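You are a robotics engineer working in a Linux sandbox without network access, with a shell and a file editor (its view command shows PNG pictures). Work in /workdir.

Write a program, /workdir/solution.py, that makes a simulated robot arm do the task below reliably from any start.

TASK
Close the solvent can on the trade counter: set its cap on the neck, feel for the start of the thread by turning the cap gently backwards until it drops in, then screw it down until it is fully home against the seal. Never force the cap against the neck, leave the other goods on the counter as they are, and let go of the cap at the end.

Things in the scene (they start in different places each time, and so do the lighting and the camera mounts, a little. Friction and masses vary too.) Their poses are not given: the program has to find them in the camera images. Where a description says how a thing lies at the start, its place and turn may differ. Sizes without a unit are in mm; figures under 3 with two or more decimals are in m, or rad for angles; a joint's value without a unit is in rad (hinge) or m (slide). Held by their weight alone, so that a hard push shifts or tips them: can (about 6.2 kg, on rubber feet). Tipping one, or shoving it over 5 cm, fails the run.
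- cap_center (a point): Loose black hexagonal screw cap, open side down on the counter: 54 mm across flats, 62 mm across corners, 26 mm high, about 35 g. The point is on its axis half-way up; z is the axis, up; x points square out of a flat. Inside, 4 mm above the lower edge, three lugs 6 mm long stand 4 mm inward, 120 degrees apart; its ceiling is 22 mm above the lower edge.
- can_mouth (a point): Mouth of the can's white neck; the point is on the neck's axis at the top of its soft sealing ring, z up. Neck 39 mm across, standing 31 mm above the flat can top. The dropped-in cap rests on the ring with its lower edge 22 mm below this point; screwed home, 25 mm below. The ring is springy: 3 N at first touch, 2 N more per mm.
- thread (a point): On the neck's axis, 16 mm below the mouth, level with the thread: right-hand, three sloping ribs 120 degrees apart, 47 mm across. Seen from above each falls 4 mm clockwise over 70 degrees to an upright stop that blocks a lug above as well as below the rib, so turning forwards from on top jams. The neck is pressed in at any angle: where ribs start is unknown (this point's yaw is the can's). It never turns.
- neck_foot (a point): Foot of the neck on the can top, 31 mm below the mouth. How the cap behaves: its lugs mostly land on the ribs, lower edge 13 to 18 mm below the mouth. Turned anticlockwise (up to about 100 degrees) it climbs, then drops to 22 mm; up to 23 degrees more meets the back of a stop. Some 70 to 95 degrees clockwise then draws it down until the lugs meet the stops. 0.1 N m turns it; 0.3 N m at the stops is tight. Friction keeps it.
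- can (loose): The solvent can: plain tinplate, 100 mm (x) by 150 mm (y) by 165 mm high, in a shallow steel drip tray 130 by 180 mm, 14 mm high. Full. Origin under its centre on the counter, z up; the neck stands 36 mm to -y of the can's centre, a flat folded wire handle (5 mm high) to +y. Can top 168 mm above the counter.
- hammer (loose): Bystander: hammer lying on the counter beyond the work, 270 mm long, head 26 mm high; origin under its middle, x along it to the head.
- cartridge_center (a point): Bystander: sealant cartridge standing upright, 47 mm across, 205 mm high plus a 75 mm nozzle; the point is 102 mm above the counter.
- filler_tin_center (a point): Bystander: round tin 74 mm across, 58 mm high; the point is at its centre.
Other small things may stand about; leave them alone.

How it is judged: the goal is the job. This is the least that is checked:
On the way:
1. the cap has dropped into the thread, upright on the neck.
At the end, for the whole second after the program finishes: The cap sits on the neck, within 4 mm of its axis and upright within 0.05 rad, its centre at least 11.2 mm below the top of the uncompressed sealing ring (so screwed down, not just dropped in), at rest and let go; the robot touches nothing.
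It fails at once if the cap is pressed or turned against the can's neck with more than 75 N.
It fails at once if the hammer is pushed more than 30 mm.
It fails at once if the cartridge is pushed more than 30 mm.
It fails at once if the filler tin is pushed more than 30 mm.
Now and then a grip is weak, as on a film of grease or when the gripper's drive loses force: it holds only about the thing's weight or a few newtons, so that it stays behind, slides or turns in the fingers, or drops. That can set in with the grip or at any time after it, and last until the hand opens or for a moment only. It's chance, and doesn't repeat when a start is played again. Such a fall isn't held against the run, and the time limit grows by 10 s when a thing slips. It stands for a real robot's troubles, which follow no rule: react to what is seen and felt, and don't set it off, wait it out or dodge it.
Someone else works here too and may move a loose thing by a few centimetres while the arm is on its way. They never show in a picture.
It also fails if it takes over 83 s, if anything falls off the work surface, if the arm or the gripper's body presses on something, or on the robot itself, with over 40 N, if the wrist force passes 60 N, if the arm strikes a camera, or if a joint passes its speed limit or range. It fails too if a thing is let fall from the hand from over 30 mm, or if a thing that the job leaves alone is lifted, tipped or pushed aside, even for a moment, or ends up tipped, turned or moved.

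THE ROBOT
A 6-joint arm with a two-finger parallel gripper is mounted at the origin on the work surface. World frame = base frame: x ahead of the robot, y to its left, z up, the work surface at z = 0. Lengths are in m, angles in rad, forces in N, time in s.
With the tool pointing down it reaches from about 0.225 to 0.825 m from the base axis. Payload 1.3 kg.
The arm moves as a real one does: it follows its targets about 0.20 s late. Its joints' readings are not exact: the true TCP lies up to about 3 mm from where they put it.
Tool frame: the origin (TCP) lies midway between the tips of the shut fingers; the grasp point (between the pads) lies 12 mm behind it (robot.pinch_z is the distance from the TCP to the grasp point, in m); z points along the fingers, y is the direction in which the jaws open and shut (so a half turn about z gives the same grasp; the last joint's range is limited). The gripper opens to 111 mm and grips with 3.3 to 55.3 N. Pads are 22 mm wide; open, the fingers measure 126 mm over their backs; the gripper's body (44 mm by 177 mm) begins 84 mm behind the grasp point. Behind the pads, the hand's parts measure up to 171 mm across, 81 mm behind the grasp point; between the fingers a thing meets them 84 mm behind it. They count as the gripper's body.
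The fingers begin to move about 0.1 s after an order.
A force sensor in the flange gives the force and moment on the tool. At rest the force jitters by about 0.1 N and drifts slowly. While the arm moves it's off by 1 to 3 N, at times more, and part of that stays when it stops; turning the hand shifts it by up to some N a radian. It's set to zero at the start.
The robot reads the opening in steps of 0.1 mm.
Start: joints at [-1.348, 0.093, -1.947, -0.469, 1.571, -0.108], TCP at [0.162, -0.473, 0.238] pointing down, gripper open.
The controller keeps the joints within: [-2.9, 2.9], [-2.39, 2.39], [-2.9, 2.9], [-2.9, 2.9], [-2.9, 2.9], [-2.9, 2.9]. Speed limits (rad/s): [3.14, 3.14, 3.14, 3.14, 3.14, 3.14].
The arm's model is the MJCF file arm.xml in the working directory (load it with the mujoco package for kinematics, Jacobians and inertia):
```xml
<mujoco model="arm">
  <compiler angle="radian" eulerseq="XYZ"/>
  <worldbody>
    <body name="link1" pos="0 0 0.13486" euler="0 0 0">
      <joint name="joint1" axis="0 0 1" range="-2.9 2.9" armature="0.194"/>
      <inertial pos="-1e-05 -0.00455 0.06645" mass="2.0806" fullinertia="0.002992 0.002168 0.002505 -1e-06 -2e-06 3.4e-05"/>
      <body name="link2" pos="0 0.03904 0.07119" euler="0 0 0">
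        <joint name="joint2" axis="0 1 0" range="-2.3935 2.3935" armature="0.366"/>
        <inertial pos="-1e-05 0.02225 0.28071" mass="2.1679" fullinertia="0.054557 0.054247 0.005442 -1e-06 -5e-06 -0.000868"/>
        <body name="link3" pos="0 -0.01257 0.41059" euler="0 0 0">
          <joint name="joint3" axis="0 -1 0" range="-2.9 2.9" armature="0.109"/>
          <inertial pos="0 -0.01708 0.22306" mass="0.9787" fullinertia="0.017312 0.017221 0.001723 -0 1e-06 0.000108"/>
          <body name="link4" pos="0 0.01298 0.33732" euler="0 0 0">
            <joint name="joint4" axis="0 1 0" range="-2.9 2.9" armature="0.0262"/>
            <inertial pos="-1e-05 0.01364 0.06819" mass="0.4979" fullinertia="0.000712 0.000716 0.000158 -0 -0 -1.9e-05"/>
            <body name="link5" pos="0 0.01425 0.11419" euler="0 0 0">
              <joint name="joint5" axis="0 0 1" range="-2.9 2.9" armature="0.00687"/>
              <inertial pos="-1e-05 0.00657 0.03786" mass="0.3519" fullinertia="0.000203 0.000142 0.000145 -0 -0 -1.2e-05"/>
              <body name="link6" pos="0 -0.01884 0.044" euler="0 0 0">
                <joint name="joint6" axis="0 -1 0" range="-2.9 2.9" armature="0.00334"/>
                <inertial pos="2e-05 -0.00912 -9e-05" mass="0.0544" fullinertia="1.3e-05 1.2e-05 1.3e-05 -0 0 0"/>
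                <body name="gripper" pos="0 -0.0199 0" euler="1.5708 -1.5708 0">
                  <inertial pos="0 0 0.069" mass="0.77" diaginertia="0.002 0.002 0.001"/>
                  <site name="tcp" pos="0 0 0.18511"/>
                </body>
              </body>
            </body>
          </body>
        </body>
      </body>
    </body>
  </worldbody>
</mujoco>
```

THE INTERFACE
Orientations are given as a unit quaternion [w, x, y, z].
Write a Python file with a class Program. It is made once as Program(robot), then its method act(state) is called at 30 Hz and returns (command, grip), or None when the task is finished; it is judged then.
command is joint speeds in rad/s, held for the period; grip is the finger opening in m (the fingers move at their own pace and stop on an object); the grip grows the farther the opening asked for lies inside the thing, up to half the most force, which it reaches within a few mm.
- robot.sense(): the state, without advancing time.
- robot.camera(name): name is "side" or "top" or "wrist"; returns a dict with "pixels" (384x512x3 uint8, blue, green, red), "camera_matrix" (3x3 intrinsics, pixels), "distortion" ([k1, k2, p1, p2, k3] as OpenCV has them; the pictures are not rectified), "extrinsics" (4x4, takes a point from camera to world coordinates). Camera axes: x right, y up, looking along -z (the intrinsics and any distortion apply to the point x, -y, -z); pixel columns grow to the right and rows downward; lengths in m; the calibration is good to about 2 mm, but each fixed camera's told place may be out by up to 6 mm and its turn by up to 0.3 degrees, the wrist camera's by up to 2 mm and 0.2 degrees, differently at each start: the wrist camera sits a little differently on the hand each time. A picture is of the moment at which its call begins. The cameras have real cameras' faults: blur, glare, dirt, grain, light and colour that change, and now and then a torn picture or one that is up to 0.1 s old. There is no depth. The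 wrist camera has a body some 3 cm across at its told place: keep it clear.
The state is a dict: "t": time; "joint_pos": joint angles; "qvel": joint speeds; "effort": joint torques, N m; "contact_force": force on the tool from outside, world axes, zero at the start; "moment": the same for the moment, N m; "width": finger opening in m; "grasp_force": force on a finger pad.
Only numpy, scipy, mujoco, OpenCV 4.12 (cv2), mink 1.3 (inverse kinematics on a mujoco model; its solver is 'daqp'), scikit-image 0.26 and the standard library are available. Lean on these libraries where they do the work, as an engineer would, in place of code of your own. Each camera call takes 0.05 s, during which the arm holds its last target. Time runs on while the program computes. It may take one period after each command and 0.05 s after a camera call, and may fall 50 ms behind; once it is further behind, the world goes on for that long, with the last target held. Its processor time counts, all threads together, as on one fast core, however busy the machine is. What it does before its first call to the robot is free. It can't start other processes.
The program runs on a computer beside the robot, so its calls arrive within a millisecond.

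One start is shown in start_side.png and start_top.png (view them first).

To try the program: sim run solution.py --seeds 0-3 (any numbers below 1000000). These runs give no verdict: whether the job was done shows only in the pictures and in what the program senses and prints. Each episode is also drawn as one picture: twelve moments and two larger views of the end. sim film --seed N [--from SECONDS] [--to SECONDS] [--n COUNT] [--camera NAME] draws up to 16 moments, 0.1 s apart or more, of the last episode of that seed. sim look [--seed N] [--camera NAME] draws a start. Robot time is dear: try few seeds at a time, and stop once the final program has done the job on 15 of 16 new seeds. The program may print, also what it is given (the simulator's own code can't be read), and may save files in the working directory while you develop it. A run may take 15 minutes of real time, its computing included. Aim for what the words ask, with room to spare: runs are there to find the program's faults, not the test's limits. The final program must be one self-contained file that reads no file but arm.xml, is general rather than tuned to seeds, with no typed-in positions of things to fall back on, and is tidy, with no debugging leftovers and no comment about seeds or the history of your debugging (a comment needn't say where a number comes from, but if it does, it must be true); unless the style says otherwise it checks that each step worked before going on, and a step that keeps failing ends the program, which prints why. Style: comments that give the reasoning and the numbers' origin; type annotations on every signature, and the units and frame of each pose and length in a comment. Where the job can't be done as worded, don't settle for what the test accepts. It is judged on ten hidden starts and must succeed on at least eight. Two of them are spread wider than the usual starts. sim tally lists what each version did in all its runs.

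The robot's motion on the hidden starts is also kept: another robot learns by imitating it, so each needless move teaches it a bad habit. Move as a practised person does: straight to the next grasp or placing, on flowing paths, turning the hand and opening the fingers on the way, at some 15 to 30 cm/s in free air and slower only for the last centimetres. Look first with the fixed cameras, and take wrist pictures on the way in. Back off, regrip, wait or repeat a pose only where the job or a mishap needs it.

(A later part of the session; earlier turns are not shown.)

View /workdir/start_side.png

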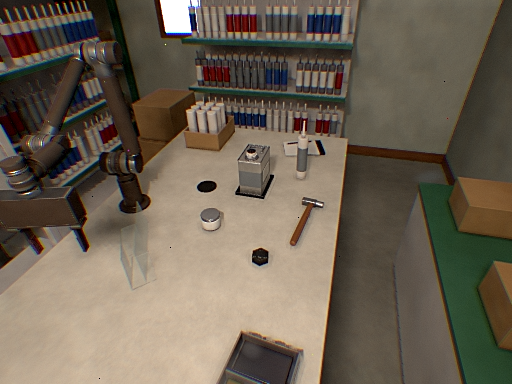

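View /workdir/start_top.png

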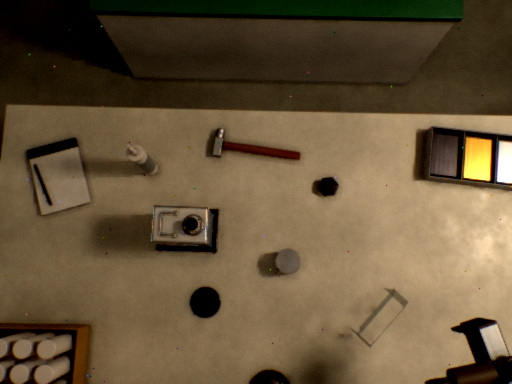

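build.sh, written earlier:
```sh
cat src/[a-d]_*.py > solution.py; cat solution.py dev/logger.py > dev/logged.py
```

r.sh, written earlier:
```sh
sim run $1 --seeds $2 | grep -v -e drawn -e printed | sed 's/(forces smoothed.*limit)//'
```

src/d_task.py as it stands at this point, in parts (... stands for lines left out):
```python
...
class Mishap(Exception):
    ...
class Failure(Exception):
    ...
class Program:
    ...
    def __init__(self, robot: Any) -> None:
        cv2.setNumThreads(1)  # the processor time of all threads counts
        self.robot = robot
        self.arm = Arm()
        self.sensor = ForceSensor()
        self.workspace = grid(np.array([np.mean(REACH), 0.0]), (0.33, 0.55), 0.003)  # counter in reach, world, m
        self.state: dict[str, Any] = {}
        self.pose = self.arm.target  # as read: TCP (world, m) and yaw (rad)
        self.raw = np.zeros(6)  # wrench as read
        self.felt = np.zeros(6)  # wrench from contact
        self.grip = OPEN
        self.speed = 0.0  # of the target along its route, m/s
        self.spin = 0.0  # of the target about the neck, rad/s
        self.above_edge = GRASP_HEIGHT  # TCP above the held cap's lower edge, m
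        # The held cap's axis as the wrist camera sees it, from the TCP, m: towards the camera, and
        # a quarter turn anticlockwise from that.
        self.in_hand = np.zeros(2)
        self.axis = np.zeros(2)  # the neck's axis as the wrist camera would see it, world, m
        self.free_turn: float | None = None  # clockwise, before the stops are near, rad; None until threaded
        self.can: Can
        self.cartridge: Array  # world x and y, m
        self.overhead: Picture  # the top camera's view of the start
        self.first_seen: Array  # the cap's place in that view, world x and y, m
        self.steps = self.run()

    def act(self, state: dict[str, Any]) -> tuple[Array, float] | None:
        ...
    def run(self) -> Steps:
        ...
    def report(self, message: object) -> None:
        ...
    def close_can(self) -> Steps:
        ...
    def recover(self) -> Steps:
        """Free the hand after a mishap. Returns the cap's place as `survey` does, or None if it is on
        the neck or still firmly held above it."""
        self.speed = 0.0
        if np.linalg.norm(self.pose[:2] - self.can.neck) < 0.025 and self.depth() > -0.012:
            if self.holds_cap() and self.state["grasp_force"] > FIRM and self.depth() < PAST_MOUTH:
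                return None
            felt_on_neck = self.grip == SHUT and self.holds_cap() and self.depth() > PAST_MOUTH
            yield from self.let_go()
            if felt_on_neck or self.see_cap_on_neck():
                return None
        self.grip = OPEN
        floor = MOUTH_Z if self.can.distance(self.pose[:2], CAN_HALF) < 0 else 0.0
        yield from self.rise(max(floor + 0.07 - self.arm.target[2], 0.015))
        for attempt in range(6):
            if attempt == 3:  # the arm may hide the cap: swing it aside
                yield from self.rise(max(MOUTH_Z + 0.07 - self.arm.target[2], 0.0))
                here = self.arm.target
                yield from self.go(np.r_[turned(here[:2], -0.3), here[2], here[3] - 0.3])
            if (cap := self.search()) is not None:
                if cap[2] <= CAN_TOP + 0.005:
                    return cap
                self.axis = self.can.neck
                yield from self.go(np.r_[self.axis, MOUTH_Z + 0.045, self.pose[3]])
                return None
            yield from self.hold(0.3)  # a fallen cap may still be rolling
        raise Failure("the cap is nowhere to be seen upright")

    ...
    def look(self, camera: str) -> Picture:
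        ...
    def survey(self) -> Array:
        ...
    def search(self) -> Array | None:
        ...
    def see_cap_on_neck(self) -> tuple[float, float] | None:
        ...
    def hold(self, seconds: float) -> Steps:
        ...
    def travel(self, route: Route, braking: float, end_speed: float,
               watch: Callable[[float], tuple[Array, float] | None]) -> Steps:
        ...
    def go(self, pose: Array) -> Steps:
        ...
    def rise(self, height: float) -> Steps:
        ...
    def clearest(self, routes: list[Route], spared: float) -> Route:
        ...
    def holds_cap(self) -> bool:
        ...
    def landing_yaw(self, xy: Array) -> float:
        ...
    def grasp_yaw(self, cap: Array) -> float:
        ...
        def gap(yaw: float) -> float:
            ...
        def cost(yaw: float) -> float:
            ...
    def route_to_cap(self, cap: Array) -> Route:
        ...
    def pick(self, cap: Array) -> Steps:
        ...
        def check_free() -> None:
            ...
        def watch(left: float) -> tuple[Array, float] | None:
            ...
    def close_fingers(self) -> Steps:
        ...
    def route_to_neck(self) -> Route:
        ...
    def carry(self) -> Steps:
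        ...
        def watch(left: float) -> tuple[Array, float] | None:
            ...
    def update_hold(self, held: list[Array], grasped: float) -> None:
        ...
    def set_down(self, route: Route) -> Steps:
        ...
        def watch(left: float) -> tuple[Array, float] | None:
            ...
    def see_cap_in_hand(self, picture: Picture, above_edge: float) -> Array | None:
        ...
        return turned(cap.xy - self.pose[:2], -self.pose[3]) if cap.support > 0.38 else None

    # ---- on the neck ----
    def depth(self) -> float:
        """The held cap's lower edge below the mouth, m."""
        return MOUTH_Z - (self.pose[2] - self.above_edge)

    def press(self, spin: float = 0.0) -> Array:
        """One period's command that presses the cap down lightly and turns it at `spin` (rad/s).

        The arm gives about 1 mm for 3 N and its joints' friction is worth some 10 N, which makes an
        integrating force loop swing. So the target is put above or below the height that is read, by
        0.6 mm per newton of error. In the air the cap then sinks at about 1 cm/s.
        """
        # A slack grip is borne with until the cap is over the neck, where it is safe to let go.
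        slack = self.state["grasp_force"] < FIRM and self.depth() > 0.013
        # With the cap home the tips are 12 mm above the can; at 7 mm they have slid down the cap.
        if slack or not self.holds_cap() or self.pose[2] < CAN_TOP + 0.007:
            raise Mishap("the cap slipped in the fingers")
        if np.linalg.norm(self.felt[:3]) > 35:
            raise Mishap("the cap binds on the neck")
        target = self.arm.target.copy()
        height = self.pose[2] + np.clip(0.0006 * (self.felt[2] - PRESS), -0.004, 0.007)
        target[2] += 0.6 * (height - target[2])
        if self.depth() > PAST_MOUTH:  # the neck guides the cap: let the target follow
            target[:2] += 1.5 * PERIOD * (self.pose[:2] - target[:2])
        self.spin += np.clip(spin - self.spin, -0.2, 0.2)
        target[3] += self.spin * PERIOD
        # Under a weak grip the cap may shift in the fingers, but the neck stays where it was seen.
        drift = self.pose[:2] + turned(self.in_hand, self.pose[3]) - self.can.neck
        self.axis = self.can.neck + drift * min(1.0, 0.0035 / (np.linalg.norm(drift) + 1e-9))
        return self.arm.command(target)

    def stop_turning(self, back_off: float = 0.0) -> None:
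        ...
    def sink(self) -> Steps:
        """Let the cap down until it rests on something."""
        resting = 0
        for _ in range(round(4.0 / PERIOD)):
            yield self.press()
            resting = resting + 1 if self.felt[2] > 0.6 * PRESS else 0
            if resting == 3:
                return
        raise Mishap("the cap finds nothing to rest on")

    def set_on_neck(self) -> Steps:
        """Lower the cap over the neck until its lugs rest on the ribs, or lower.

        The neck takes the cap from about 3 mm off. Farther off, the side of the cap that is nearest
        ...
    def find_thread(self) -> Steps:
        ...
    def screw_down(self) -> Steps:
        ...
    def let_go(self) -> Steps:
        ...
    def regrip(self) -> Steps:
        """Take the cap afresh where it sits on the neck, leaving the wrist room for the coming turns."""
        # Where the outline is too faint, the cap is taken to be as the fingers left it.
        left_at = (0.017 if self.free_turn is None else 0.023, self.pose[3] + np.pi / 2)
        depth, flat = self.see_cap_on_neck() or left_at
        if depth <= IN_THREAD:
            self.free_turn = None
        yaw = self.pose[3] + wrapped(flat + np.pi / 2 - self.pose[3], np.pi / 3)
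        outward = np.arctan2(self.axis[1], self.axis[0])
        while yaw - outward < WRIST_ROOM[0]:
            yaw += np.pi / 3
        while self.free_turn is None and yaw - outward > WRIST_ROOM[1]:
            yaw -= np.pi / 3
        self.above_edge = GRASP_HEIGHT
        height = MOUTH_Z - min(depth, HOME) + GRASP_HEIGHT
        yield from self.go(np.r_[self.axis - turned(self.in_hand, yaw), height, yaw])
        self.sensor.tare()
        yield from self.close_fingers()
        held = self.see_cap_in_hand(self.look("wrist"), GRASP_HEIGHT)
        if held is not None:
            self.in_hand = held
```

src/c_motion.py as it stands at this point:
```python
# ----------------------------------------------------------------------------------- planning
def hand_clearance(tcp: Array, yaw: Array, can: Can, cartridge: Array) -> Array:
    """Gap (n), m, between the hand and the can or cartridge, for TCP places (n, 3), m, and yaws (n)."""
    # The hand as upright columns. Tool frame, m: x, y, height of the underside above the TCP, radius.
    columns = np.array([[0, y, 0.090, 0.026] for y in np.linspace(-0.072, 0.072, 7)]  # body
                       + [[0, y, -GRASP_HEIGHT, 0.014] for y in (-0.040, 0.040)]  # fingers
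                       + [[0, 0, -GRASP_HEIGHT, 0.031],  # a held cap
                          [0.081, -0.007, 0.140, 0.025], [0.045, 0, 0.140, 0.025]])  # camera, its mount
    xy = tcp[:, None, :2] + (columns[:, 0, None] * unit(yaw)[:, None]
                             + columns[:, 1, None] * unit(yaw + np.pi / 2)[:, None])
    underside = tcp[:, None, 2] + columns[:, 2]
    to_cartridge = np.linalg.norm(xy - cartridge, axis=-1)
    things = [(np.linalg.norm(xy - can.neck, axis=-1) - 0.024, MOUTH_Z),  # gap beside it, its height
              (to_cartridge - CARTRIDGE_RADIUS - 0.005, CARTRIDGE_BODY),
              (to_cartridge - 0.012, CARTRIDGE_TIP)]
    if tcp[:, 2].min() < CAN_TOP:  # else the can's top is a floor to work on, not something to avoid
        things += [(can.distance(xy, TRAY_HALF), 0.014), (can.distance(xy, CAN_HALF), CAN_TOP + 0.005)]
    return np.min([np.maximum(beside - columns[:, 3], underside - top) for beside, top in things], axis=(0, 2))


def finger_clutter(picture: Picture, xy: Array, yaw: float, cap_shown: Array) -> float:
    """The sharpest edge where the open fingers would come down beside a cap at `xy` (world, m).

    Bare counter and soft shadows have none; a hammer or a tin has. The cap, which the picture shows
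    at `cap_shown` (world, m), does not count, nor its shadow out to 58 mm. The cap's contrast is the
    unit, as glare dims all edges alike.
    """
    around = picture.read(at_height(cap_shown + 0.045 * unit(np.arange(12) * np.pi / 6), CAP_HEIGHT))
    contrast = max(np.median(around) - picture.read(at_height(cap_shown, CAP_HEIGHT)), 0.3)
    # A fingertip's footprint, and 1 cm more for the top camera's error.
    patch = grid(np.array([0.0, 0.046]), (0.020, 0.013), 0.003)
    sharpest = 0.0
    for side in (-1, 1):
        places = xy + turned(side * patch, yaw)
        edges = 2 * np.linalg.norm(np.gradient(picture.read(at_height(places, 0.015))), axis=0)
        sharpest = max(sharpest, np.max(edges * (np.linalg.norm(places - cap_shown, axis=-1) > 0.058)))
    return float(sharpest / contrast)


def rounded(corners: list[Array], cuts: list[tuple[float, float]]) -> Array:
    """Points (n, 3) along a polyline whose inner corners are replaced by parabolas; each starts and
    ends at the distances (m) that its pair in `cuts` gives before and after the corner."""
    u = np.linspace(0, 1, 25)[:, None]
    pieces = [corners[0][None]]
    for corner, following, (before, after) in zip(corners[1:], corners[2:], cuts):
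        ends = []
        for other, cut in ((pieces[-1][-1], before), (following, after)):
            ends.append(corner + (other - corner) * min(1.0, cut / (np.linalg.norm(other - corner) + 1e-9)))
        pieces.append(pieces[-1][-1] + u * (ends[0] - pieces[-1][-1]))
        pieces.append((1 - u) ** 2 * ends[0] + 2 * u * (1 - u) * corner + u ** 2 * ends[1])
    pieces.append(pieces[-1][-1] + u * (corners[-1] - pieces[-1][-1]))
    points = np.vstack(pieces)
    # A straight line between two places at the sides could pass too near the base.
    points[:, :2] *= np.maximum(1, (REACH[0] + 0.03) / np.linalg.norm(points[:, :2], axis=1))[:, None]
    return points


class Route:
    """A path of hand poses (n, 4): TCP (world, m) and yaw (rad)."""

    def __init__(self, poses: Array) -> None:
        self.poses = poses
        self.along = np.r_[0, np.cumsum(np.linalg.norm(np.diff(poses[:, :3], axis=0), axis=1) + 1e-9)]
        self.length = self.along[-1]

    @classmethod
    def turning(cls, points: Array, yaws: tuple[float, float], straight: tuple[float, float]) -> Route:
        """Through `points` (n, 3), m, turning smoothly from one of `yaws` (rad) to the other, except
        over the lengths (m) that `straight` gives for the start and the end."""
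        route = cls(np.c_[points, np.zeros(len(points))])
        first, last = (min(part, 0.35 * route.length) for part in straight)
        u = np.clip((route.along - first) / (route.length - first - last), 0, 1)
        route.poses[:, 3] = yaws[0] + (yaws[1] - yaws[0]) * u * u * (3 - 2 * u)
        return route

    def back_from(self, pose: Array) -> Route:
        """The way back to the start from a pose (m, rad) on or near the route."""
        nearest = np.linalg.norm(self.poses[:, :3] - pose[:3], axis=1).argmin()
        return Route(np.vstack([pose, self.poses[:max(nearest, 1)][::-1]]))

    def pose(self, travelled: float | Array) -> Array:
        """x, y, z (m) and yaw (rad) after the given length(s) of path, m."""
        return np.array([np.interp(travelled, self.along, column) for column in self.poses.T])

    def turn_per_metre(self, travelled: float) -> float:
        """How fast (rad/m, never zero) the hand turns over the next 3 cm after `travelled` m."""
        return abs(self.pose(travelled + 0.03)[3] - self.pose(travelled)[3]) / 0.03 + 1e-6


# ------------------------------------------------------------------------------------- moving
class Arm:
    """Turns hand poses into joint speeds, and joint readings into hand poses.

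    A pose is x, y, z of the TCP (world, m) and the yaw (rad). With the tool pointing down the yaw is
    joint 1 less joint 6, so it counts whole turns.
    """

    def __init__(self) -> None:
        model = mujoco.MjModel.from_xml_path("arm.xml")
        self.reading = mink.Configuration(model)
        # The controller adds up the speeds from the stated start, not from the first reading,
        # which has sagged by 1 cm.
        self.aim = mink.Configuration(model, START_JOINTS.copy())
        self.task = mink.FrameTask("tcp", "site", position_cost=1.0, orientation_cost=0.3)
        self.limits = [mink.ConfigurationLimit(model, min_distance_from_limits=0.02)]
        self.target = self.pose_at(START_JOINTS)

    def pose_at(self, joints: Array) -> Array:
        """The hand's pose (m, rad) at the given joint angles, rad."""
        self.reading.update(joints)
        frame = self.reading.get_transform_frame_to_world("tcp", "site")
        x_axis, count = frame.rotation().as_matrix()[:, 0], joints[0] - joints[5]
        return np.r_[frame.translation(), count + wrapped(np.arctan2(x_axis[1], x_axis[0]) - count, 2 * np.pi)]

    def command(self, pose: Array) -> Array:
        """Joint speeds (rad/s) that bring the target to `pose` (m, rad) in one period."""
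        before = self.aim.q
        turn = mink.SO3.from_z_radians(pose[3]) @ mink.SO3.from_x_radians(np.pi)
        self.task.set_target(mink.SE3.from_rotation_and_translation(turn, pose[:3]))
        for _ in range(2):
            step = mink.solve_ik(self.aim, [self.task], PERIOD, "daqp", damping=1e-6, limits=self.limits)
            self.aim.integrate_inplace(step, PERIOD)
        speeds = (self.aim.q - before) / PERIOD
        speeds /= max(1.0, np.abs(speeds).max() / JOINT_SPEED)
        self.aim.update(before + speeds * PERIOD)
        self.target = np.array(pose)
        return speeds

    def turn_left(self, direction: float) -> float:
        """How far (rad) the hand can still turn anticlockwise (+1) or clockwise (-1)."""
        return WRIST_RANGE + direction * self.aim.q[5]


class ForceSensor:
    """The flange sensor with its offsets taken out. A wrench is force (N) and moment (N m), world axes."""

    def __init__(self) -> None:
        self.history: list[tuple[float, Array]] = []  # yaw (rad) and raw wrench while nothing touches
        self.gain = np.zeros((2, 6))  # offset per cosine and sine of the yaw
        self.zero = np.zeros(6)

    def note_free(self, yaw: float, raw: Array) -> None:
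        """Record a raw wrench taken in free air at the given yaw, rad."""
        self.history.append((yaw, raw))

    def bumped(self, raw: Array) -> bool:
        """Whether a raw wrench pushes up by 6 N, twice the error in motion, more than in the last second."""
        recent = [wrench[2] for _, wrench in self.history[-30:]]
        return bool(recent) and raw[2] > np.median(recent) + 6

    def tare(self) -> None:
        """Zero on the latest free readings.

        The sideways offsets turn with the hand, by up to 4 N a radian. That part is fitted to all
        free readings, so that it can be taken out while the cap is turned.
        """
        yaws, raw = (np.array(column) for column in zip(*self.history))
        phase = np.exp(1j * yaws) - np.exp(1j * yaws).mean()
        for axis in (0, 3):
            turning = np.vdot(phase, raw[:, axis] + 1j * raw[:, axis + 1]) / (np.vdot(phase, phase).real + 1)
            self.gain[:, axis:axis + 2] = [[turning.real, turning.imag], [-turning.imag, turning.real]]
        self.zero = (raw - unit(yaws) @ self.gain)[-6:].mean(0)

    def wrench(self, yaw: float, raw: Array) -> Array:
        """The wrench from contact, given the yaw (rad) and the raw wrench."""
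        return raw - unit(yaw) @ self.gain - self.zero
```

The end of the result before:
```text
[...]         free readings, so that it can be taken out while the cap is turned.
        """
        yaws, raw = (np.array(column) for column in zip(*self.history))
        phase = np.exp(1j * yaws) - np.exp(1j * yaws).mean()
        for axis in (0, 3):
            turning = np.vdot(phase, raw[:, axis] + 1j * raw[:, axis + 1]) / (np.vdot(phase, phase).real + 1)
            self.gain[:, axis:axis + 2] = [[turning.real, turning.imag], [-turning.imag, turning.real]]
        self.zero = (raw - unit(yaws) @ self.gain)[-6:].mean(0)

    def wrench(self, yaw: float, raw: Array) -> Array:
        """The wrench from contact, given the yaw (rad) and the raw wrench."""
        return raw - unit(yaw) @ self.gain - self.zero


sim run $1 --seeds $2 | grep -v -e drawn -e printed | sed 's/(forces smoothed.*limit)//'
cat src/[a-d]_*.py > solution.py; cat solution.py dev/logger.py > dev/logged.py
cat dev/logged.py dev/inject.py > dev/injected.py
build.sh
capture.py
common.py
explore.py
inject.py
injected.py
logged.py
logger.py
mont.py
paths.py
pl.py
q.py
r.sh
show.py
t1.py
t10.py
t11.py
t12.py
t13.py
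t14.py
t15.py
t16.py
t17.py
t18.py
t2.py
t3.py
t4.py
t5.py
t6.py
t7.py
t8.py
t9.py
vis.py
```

```bash
cd /workdir && cat dev/inject.py dev/logger.py dev/pl.py dev/q.py; ls -t logs | head -20; sed -n 283,320p src/d_task.py
```

View /workdir/pics/film_92_5015.png

```text

import os as _os, json as _js, glob as _gl
_Logged=Program
class Program(_Logged):
    def __init__(s,r):
        s._sc={}
        for f in sorted(_gl.glob('queue/*.json')):
            try: _os.rename(f,f+'.done'); s._sc=_js.load(open(f+'.done')); break
            except OSError: pass
        print('SCENARIO',s._sc); s._t0=None; s._phase={}; s._over=False; s._aimed=False
        super().__init__(r)
    def _mark(s,n): s._phase.setdefault(n,s.state['t'])
    def carry(s,*a):
        s._mark('carry'); return (yield from super().carry(*a))
    def find_thread(s):
        s._mark('thread'); return (yield from super().find_thread())
    def screw_down(s):
        s._mark('screw'); return (yield from super().screw_down())
    def set_on_neck(s):
        s._mark('land')
        if 'aim' in s._sc and not s._aimed:
            s._aimed=True; d=np.array(s._sc['aim'])*1e-3
            yield from s.go(s.arm.target+np.r_[d,0,0])
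        return (yield from super().set_on_neck())
    def act(s,st):
        o=super().act(st); c=s._sc
        if o is None or 'phase' not in c or c['phase'] not in s._phase or s._over: return o
        t=st['t']-s._phase[c['phase']]-c['after']
        if t<0: return o
        if t>c['for'] or o[1]==OPEN: s._over=True; return o
        return o[0],st['width']+c['slack']*1e-3 if c.get('rel') else .0539+c['slack']*1e-3

import pickle as _pk, time as _tm
_Base=Program
class _Rob:
    def __init__(s,r,log): s.r=r;s.log=log;s.pinch_z=r.pinch_z
    def sense(s): return s.r.sense()
    def camera(s,n):
        a=s.r.sense();c=s.r.camera(n);s.log('c',n,c,a);return c
class Program(_Base):
    def __init__(s,r):
        s._n=f'logs/r_{_tm.time():.3f}.pkl';s._f=open(s._n,'wb');print(s._n)
        super().__init__(_Rob(r,s._log))
    def _log(s,*a): _pk.dump(a,s._f);s._f.flush()
    def act(s,st):
        o=super().act(st)
        if o is not None: s._log('s',st,o[0],s.arm.aim.q.copy(),s.arm.target.copy(),s.sensor.wrench(s.pose[3],s.raw),o[1],s.pose.copy())
        if o is not None:
            if s.grip==SHUT and s.depth()>.009 and s.pose[2]>.15 and abs(s.pose[:2]-s.can.neck).max()<.02:
                s._m=getattr(s,'_m',[]);s._m.append([s.depth()*1e3,s.felt[5],s.felt[2]])
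            if st['grasp_force']<20 and abs(st['width']-.054)<.001 and getattr(s,'_gf',0)>=20 and s.grip==SHUT: print('WEAK at',st['t'])
            s._gf=st['grasp_force']
        elif hasattr(s,'_m'):
            m=np.array(s._m);print(f'felt depth {m[-9,0]:.1f} peak Mz {m[-20:,1].max():.2f} max Fz {m[:,2].max():.1f} seen',getattr(s,'_seen',None))
        return o
    def see_cap_on_neck(s):
        o=super().see_cap_on_neck();s._seen=o and round(o[0]*1e3,1);return o
import sys; sys.path.insert(0,'dev')
from common import *
L=load(sys.argv[1]);t0=float(sys.argv[2]);t1=float(sys.argv[3]) if len(sys.argv)>3 else 1e3
S=[l for l in L if l[0]=='s' and t0<=l[1]['t']<=t1]
t=np.array([s[1]['t'] for s in S]);g=lambda k:np.array([s[1][k] for s in S]);T=np.array([s[4] for s in S]);W=np.array([s[5] for s in S]);P=np.array([s[7] for s in S])
plot(t,[('z',np.c_[P[:,2],T[:,2]]*1e3),('xy meas / target',np.c_[P[:,:2]-P[-1,:2],T[:,:2]-P[-1,:2]]*1e3),('yaw',np.degrees(np.c_[P[:,3],T[:,3]])),('Fxy',W[:,:2]),('Fz',W[:,2]),('Mxy',W[:,3:5]),('Mz',W[:,5]),('width, grasp force',np.c_[g('width')*1e3,g('grasp_force')]),('speed',np.linalg.norm(np.gradient(P[:,:3],t,axis=0),axis=1))],sys.argv[4] if len(sys.argv)>4 else 'pics/a.png',H=140)
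import sys,json,os,shutil
shutil.rmtree('queue',ignore_errors=True);os.mkdir('queue')
for i,s in enumerate(eval(sys.argv[1])): json.dump(s,open(f'queue/{i:02d}.json','w'))
r_1799225614.347.pkl
r_1799225614.365.pkl
r_1799225614.360.pkl
r_1799225614.393.pkl
r_1799225462.810.pkl
r_1799225447.858.pkl
r_1799225449.322.pkl
r_1799225445.661.pkl
r_1799225392.576.pkl
r_1799225392.651.pkl
r_1799225392.142.pkl
r_1799225392.511.pkl
r_1799225281.724.pkl
r_1799225262.038.pkl
r_1799225255.993.pkl
r_1799225285.346.pkl
r_1799225206.000.pkl
r_1799225206.322.pkl
r_1799225206.209.pkl
r_1799225205.943.pkl
        return self.clearest(routes, 0.0)

    def pick(self, cap: Array) -> Steps:
        """Grasp the cap (x, y, lower edge z in m; flat heading in rad), tracking it on the way in."""
        seen: list[Array] = []
        error, next_look, waited = np.zeros(4), 0.0, 0.0

        def check_free() -> None:
            if self.sensor.bumped(self.raw):
                raise Mishap("the fingers met something on the way down")

        def watch(left: float) -> tuple[Array, float] | None:
            nonlocal error, next_look, waited
            check_free()
            # Lower down the fingers and their shadows spoil the outline.
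            if left < 0.45 and self.pose[2] > cap[2] + 0.045 and self.state["t"] >= next_look:
                next_look = self.state["t"] + 0.2
                found = find_cap(self.look("wrist"), grid(cap[:2], (0.1, 0.1), 0.002), cap[2], 2, 0.5)
                if found:
                    seen.append(np.r_[found.xy, cap[2], cap[3] + wrapped(found.yaw - cap[3], np.pi / 3)])
                if len(seen) >= 3:  # the median of three passes over a stale or torn picture
                    error = np.median(seen[-3:], axis=0) - cap
                    moved = np.linalg.norm(error[:2])
                    if moved > 0.02 or (moved > 0.012 and abs(self.grasp_yaw(cap + error) - route.poses[-1, 3]) > 0.6):
                        return None
            # The fingers stay above the cap until the newest sighting bears out the aim.
            if left < 0.035 or (len(seen) >= 3 and np.linalg.norm((seen[-1] - cap - error)[:2]) < 0.005):
                return error, 0.0
            waited += PERIOD * (self.speed == 0)
            if waited > 1.5:
                raise Mishap("the wrist camera does not show the cap")
            return error, 0.05

        route = self.route_to_cap(cap)
        while not (yield from self.travel(route, 0.25, 0.03, watch)):
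            self.report("the cap is not where it was")
            cap, error = cap + error, np.zeros(4)
            route = self.route_to_cap(cap)
```

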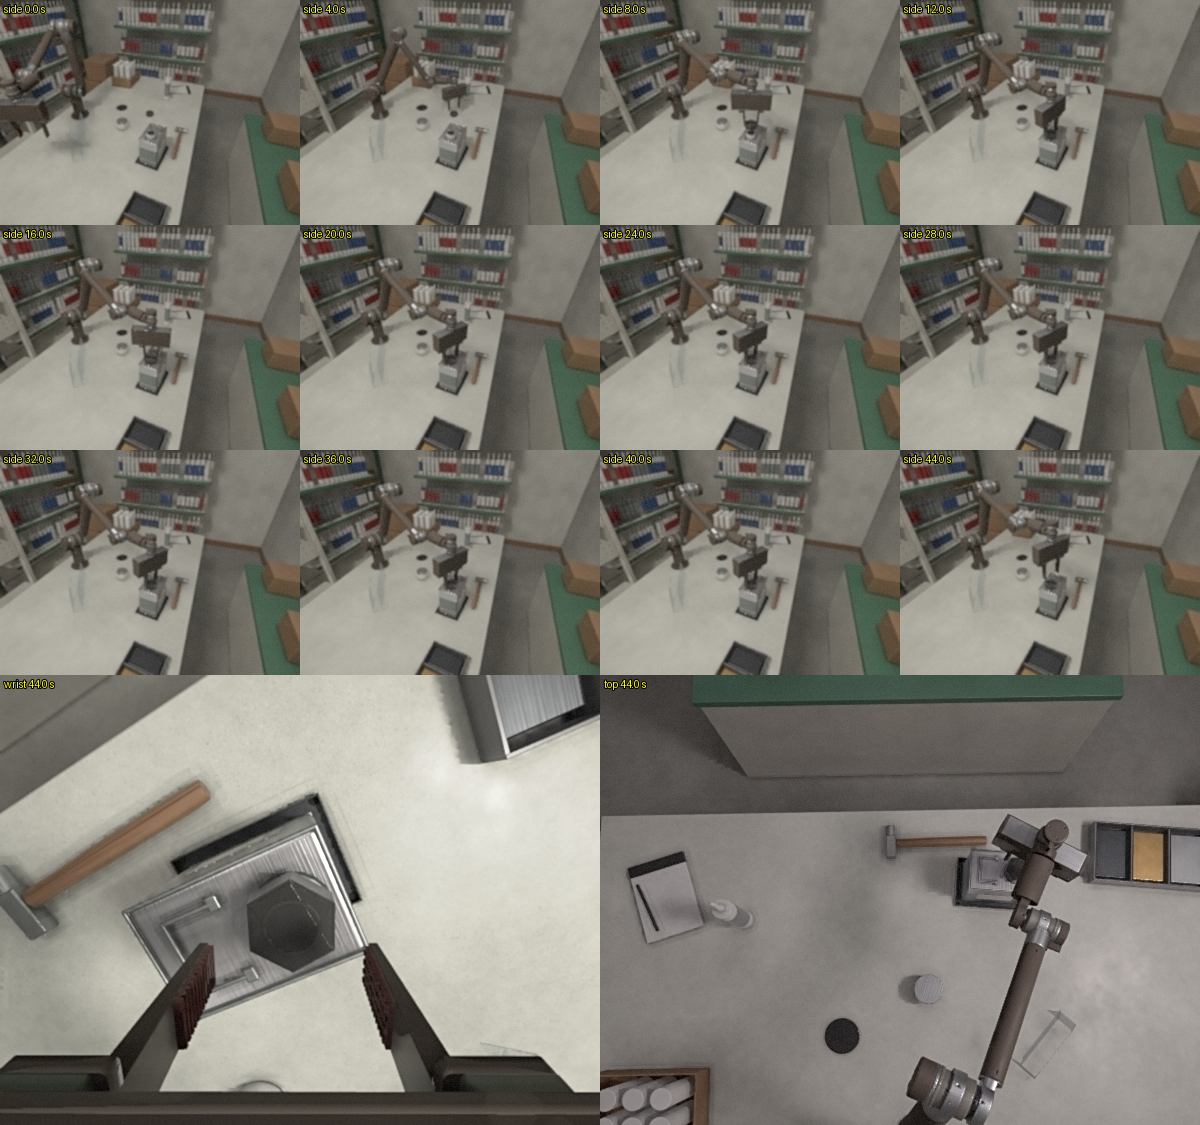

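```bash
cd /workdir && sh dev/build.sh && python dev/q.py "[{'phase':'thread','after':1.0,'for':3,'slack':0.0}]" && sh dev/r.sh dev/injected.py 5015; L=$(ls -t logs/*.pkl | head -1); python dev/pl.py $L 8 40 pics/a.png
```

View /workdir/pics/a.png

```text
seed 5015: ran (22.2 s, 0.07 s of it while the program computed)
  peaks : {'wrist_N': 6.3, 'joint_speed': 0.44}; upsets: ['cap was moved 31 mm at 2.9 s']
    SCENARIO {'phase': 'thread', 'after': 1.0, 'for': 3, 'slack': 0.0}
    logs/r_1799226279.327.pkl
    3.1 s: the cap is not where it was
    WEAK at 12.2833
    12.3 s: the cap slipped in the fingers
    19.9 s: the cap is screwed home
    felt depth 26.6 peak Mz 0.31 max Fz 6.3 seen 26.1
1 run
```

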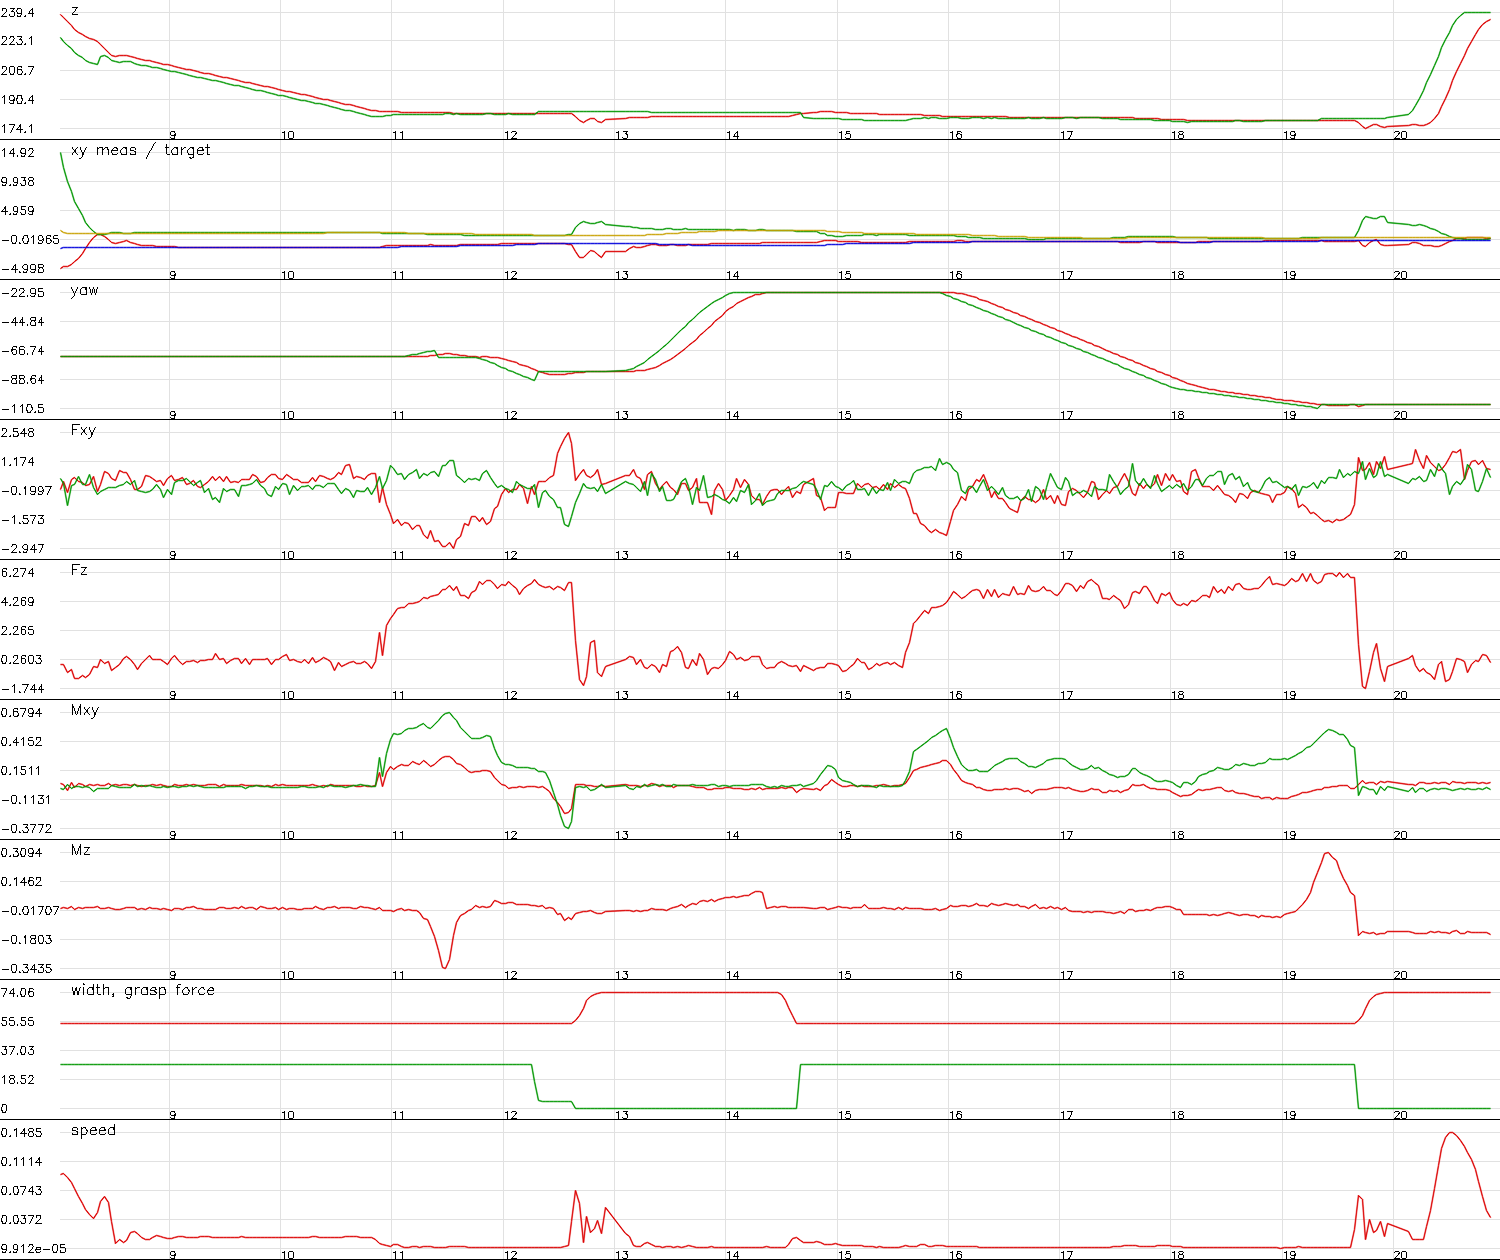

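```bash
cd /workdir && grep -l "seed 5015" /tmp/bash_jobs.*/*/stdout | while read f; do grep -A12 "seed 5015: " $f | head -14; echo --; done; grep -h "upsets" /tmp/bash_jobs.*/*/stdout | grep -i -e weak -e slip -e grip | sed 's/.*upsets//' | tail -25; sim tally | tail -15
```

```text
versions 1-1: 16 runs
version 2, dev/explore.py: 2 runs, on seeds 3-4; peak wrist force 3 N, highest fall 0 mm, largest shift of a thing to be left alone 0 mm
version 3, dev/logged.py: 2 runs, on seeds 4-5; peak wrist force 13 N, highest fall 0 mm, largest shift of a thing to be left alone 0 mm
version 4, dev/logged.py: 4 runs, on seeds 4-7; peak wrist force 12 N, highest fall 0 mm, largest shift of a thing to be left alone 0 mm
version 5, dev/logged.py: 12 runs, on seeds 8-19; peak wrist force 15 N, highest fall 0 mm, largest shift of a thing to be left alone 0 mm
version 6, dev/injected.py: 4 runs, on seeds 20-23; peak wrist force 8 N, highest fall 0 mm, largest shift of a thing to be left alone 0 mm
version 7, dev/injected.py: 8 runs, on seeds 22-29; peak wrist force 34 N, highest fall 166 mm, largest shift of a thing to be left alone 15 mm
version 8, dev/injected.py: 8 runs, on seeds 30-37; peak wrist force 15 N, highest fall 12 mm, largest shift of a thing to be left alone 0 mm
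version 9, dev/logged.py: 8 runs, on seeds 1001,1043-1044,1059,1063,1074,1087,1099; peak wrist force 14 N, highest fall 0 mm, largest shift of a thing to be left alone 0 mm
version 10, dev/logged.py: 8 runs, on seeds 1019,1031,1050,1065,1074,1087,1104,1112; peak wrist force 21 N, highest fall 0 mm, largest shift of a thing to be left alone 14 mm
version 11, dev/logged.py: 4 runs, on seeds 1043,1059,1065,1112; peak wrist force 10 N, highest fall 0 mm, largest shift of a thing to be left alone 0 mm
version 12, solution.py as it stands: 16 runs, on seeds 5000-5015; peak wrist force 12 N, highest fall 2 mm, largest shift of a thing to be left alone 0 mm
version 13, dev/injected.py: 1 runs, on seeds 5015; peak wrist force 6 N, highest fall 0 mm, largest shift of a thing to be left alone 0 mm
```

```bash
cd /workdir && python - <<'E'
p='src/d_task.py';s=open(p).read()
def rep(a,b):
    global s
    assert s.count(a)==1,a
    s=s.replace(a,b)
rep('''    def press(self, spin: float = 0.0) -> Array:
        """One period's command that presses the cap down lightly and turns it at `spin` (rad/s).
''','''    def press(self, spin: float = 0.0, lower: float = 0.0) -> Array:
        """One period's command that presses the cap down lightly and turns it at `spin` (rad/s).
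''')
rep('''        0.6 mm per newton of error. In the air the cap then sinks at about 1 cm/s.
''','''        0.6 mm per newton of error, and `lower` (m) below that. In the air the cap sinks at about 1 cm/s.
''')
rep("-0.004, 0.007)\n","-0.004, 0.007) - lower\n")
rep('''        """Let the cap down until it rests on something."""
        resting = 0
        for _ in range(round(4.0 / PERIOD)):
            yield self.press()
''','''        """Let the cap down until it rests on something.

        Stretched out, the arm is soft enough for its joints' friction to hold it short of the force
        wanted. So while it hardly moves, the target is lowered further, by 6 mm at most.
        """
        resting, lower = 0, 0.0
        heights: list[float] = []
        for _ in range(round(4.0 / PERIOD)):
            heights.append(self.pose[2])
            stalled = len(heights) > 10 and heights[-10] - heights[-1] < 0.001  # under 3 mm/s
            lower = float(np.clip(lower + (0.006 if stalled else -0.006) * PERIOD, 0.0, 0.006))
            yield self.press(lower=lower)
''')
rep('''        self.grip = OPEN
        yield from self.hold(0.4)
''','''        self.grip = OPEN
        self.arm.target[2] += 0.003  # rid of the cap's support, the arm sags by 2 to 5 mm
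        yield from self.hold(0.4)
''')
rep('''        self.above_edge = GRASP_HEIGHT
        height = MOUTH_Z - min(depth, HOME) + GRASP_HEIGHT
''','''        self.above_edge = GRASP_HEIGHT + 0.004  # the seen depth and the arm's sag may each be 2 mm out
        height = MOUTH_Z - min(depth, HOME) + self.above_edge
''')
rep('self.see_cap_in_hand(self.look("wrist"), GRASP_HEIGHT)','self.see_cap_in_hand(self.look("wrist"), self.above_edge)')
open(p,'w').write(s)
E
grep -n "def command" -A14 src/c_motion.py | tail -5; sh dev/build.sh
python dev/q.py "[{'phase':'land','after':1.6,'for':5,'slack':0.0},{'phase':'thread','after':0.3,'for':5,'slack':0.0},{'phase':'screw','after':0.6,'for':5,'slack':0.0},{'phase':'screw','after':2.0,'for':5,'slack':0.0}]" && sh dev/r.sh dev/injected.py 5015,5002,5007,5010
```

```text
125-        self.aim.update(before + speeds * PERIOD)
126-        self.target = np.array(pose)
127-        return speeds
128-
129-    def turn_left(self, direction: float) -> float:
seed 5015: ran (27.35 s)
  peaks : {'wrist_N': 9.6, 'joint_speed': 0.43}; upsets: ['cap was moved 31 mm at 2.8 s']
    SCENARIO {'phase': 'screw', 'after': 0.6, 'for': 5, 'slack': 0.0}
    logs/r_1799226385.408.pkl
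    3.1 s: the cap is not where it was
    WEAK at 4.9833
    6.0 s: the grip went slack, so the cap was put back
    WEAK at 15.9667
    16.0 s: the cap slipped in the fingers
    25.1 s: the cap is screwed home
    felt depth 25.6 peak Mz 0.36 max Fz 5.9 seen 25.2
seed 5002: ran (19.96 s, 0.09 s of it while the program computed)
  peaks : {'wrist_N': 12.02, 'joint_speed': 0.44}; upsets: ['cap was moved 31 mm at 1.6 s']
    SCENARIO {'phase': 'land', 'after': 1.6, 'for': 5, 'slack': 0.0}
    logs/r_1799226385.069.pkl
    2.1 s: the cap is not where it was
    WEAK at 9.0083
    9.0 s: the cap slipped in the fingers
    17.7 s: the cap is screwed home
    felt depth 24.8 peak Mz 0.48 max Fz 10.4 seen 24.9
seed 5007: ran (23.12 s)
  peaks : {'wrist_N': 8.17, 'joint_speed': 0.44}
    SCENARIO {'phase': 'thread', 'after': 0.3, 'for': 5, 'slack': 0.0}
    logs/r_1799226385.070.pkl
    WEAK at 4.6333
    9.1 s: the cap slipped in the fingers
    WEAK at 11.4
    11.4 s: the cap slipped in the fingers
    20.8 s: the cap is screwed home
    felt depth 20.8 peak Mz 0.48 max Fz 9.0 seen 23.9
seed 5010: ran (28.6 s)
  peaks : {'wrist_N': 12.24, 'joint_speed': 0.52}; upsets: ['cap was moved 34 mm at 2.4 s']
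    SCENARIO {'phase': 'screw', 'after': 2.0, 'for': 5, 'slack': 0.0}
    logs/r_1799226385.438.pkl
    2.7 s: the cap is not where it was
    WEAK at 5.0167
    6.0 s: the grip went slack, so the cap was put back
    WEAK at 16.5
    16.5 s: the cap slipped in the fingers
    20.6 s: the cap is tight but stands too high
    26.4 s: the cap is screwed home
    felt depth 25.2 peak Mz 0.47 max Fz 8.6 seen 24.4
4 run
```

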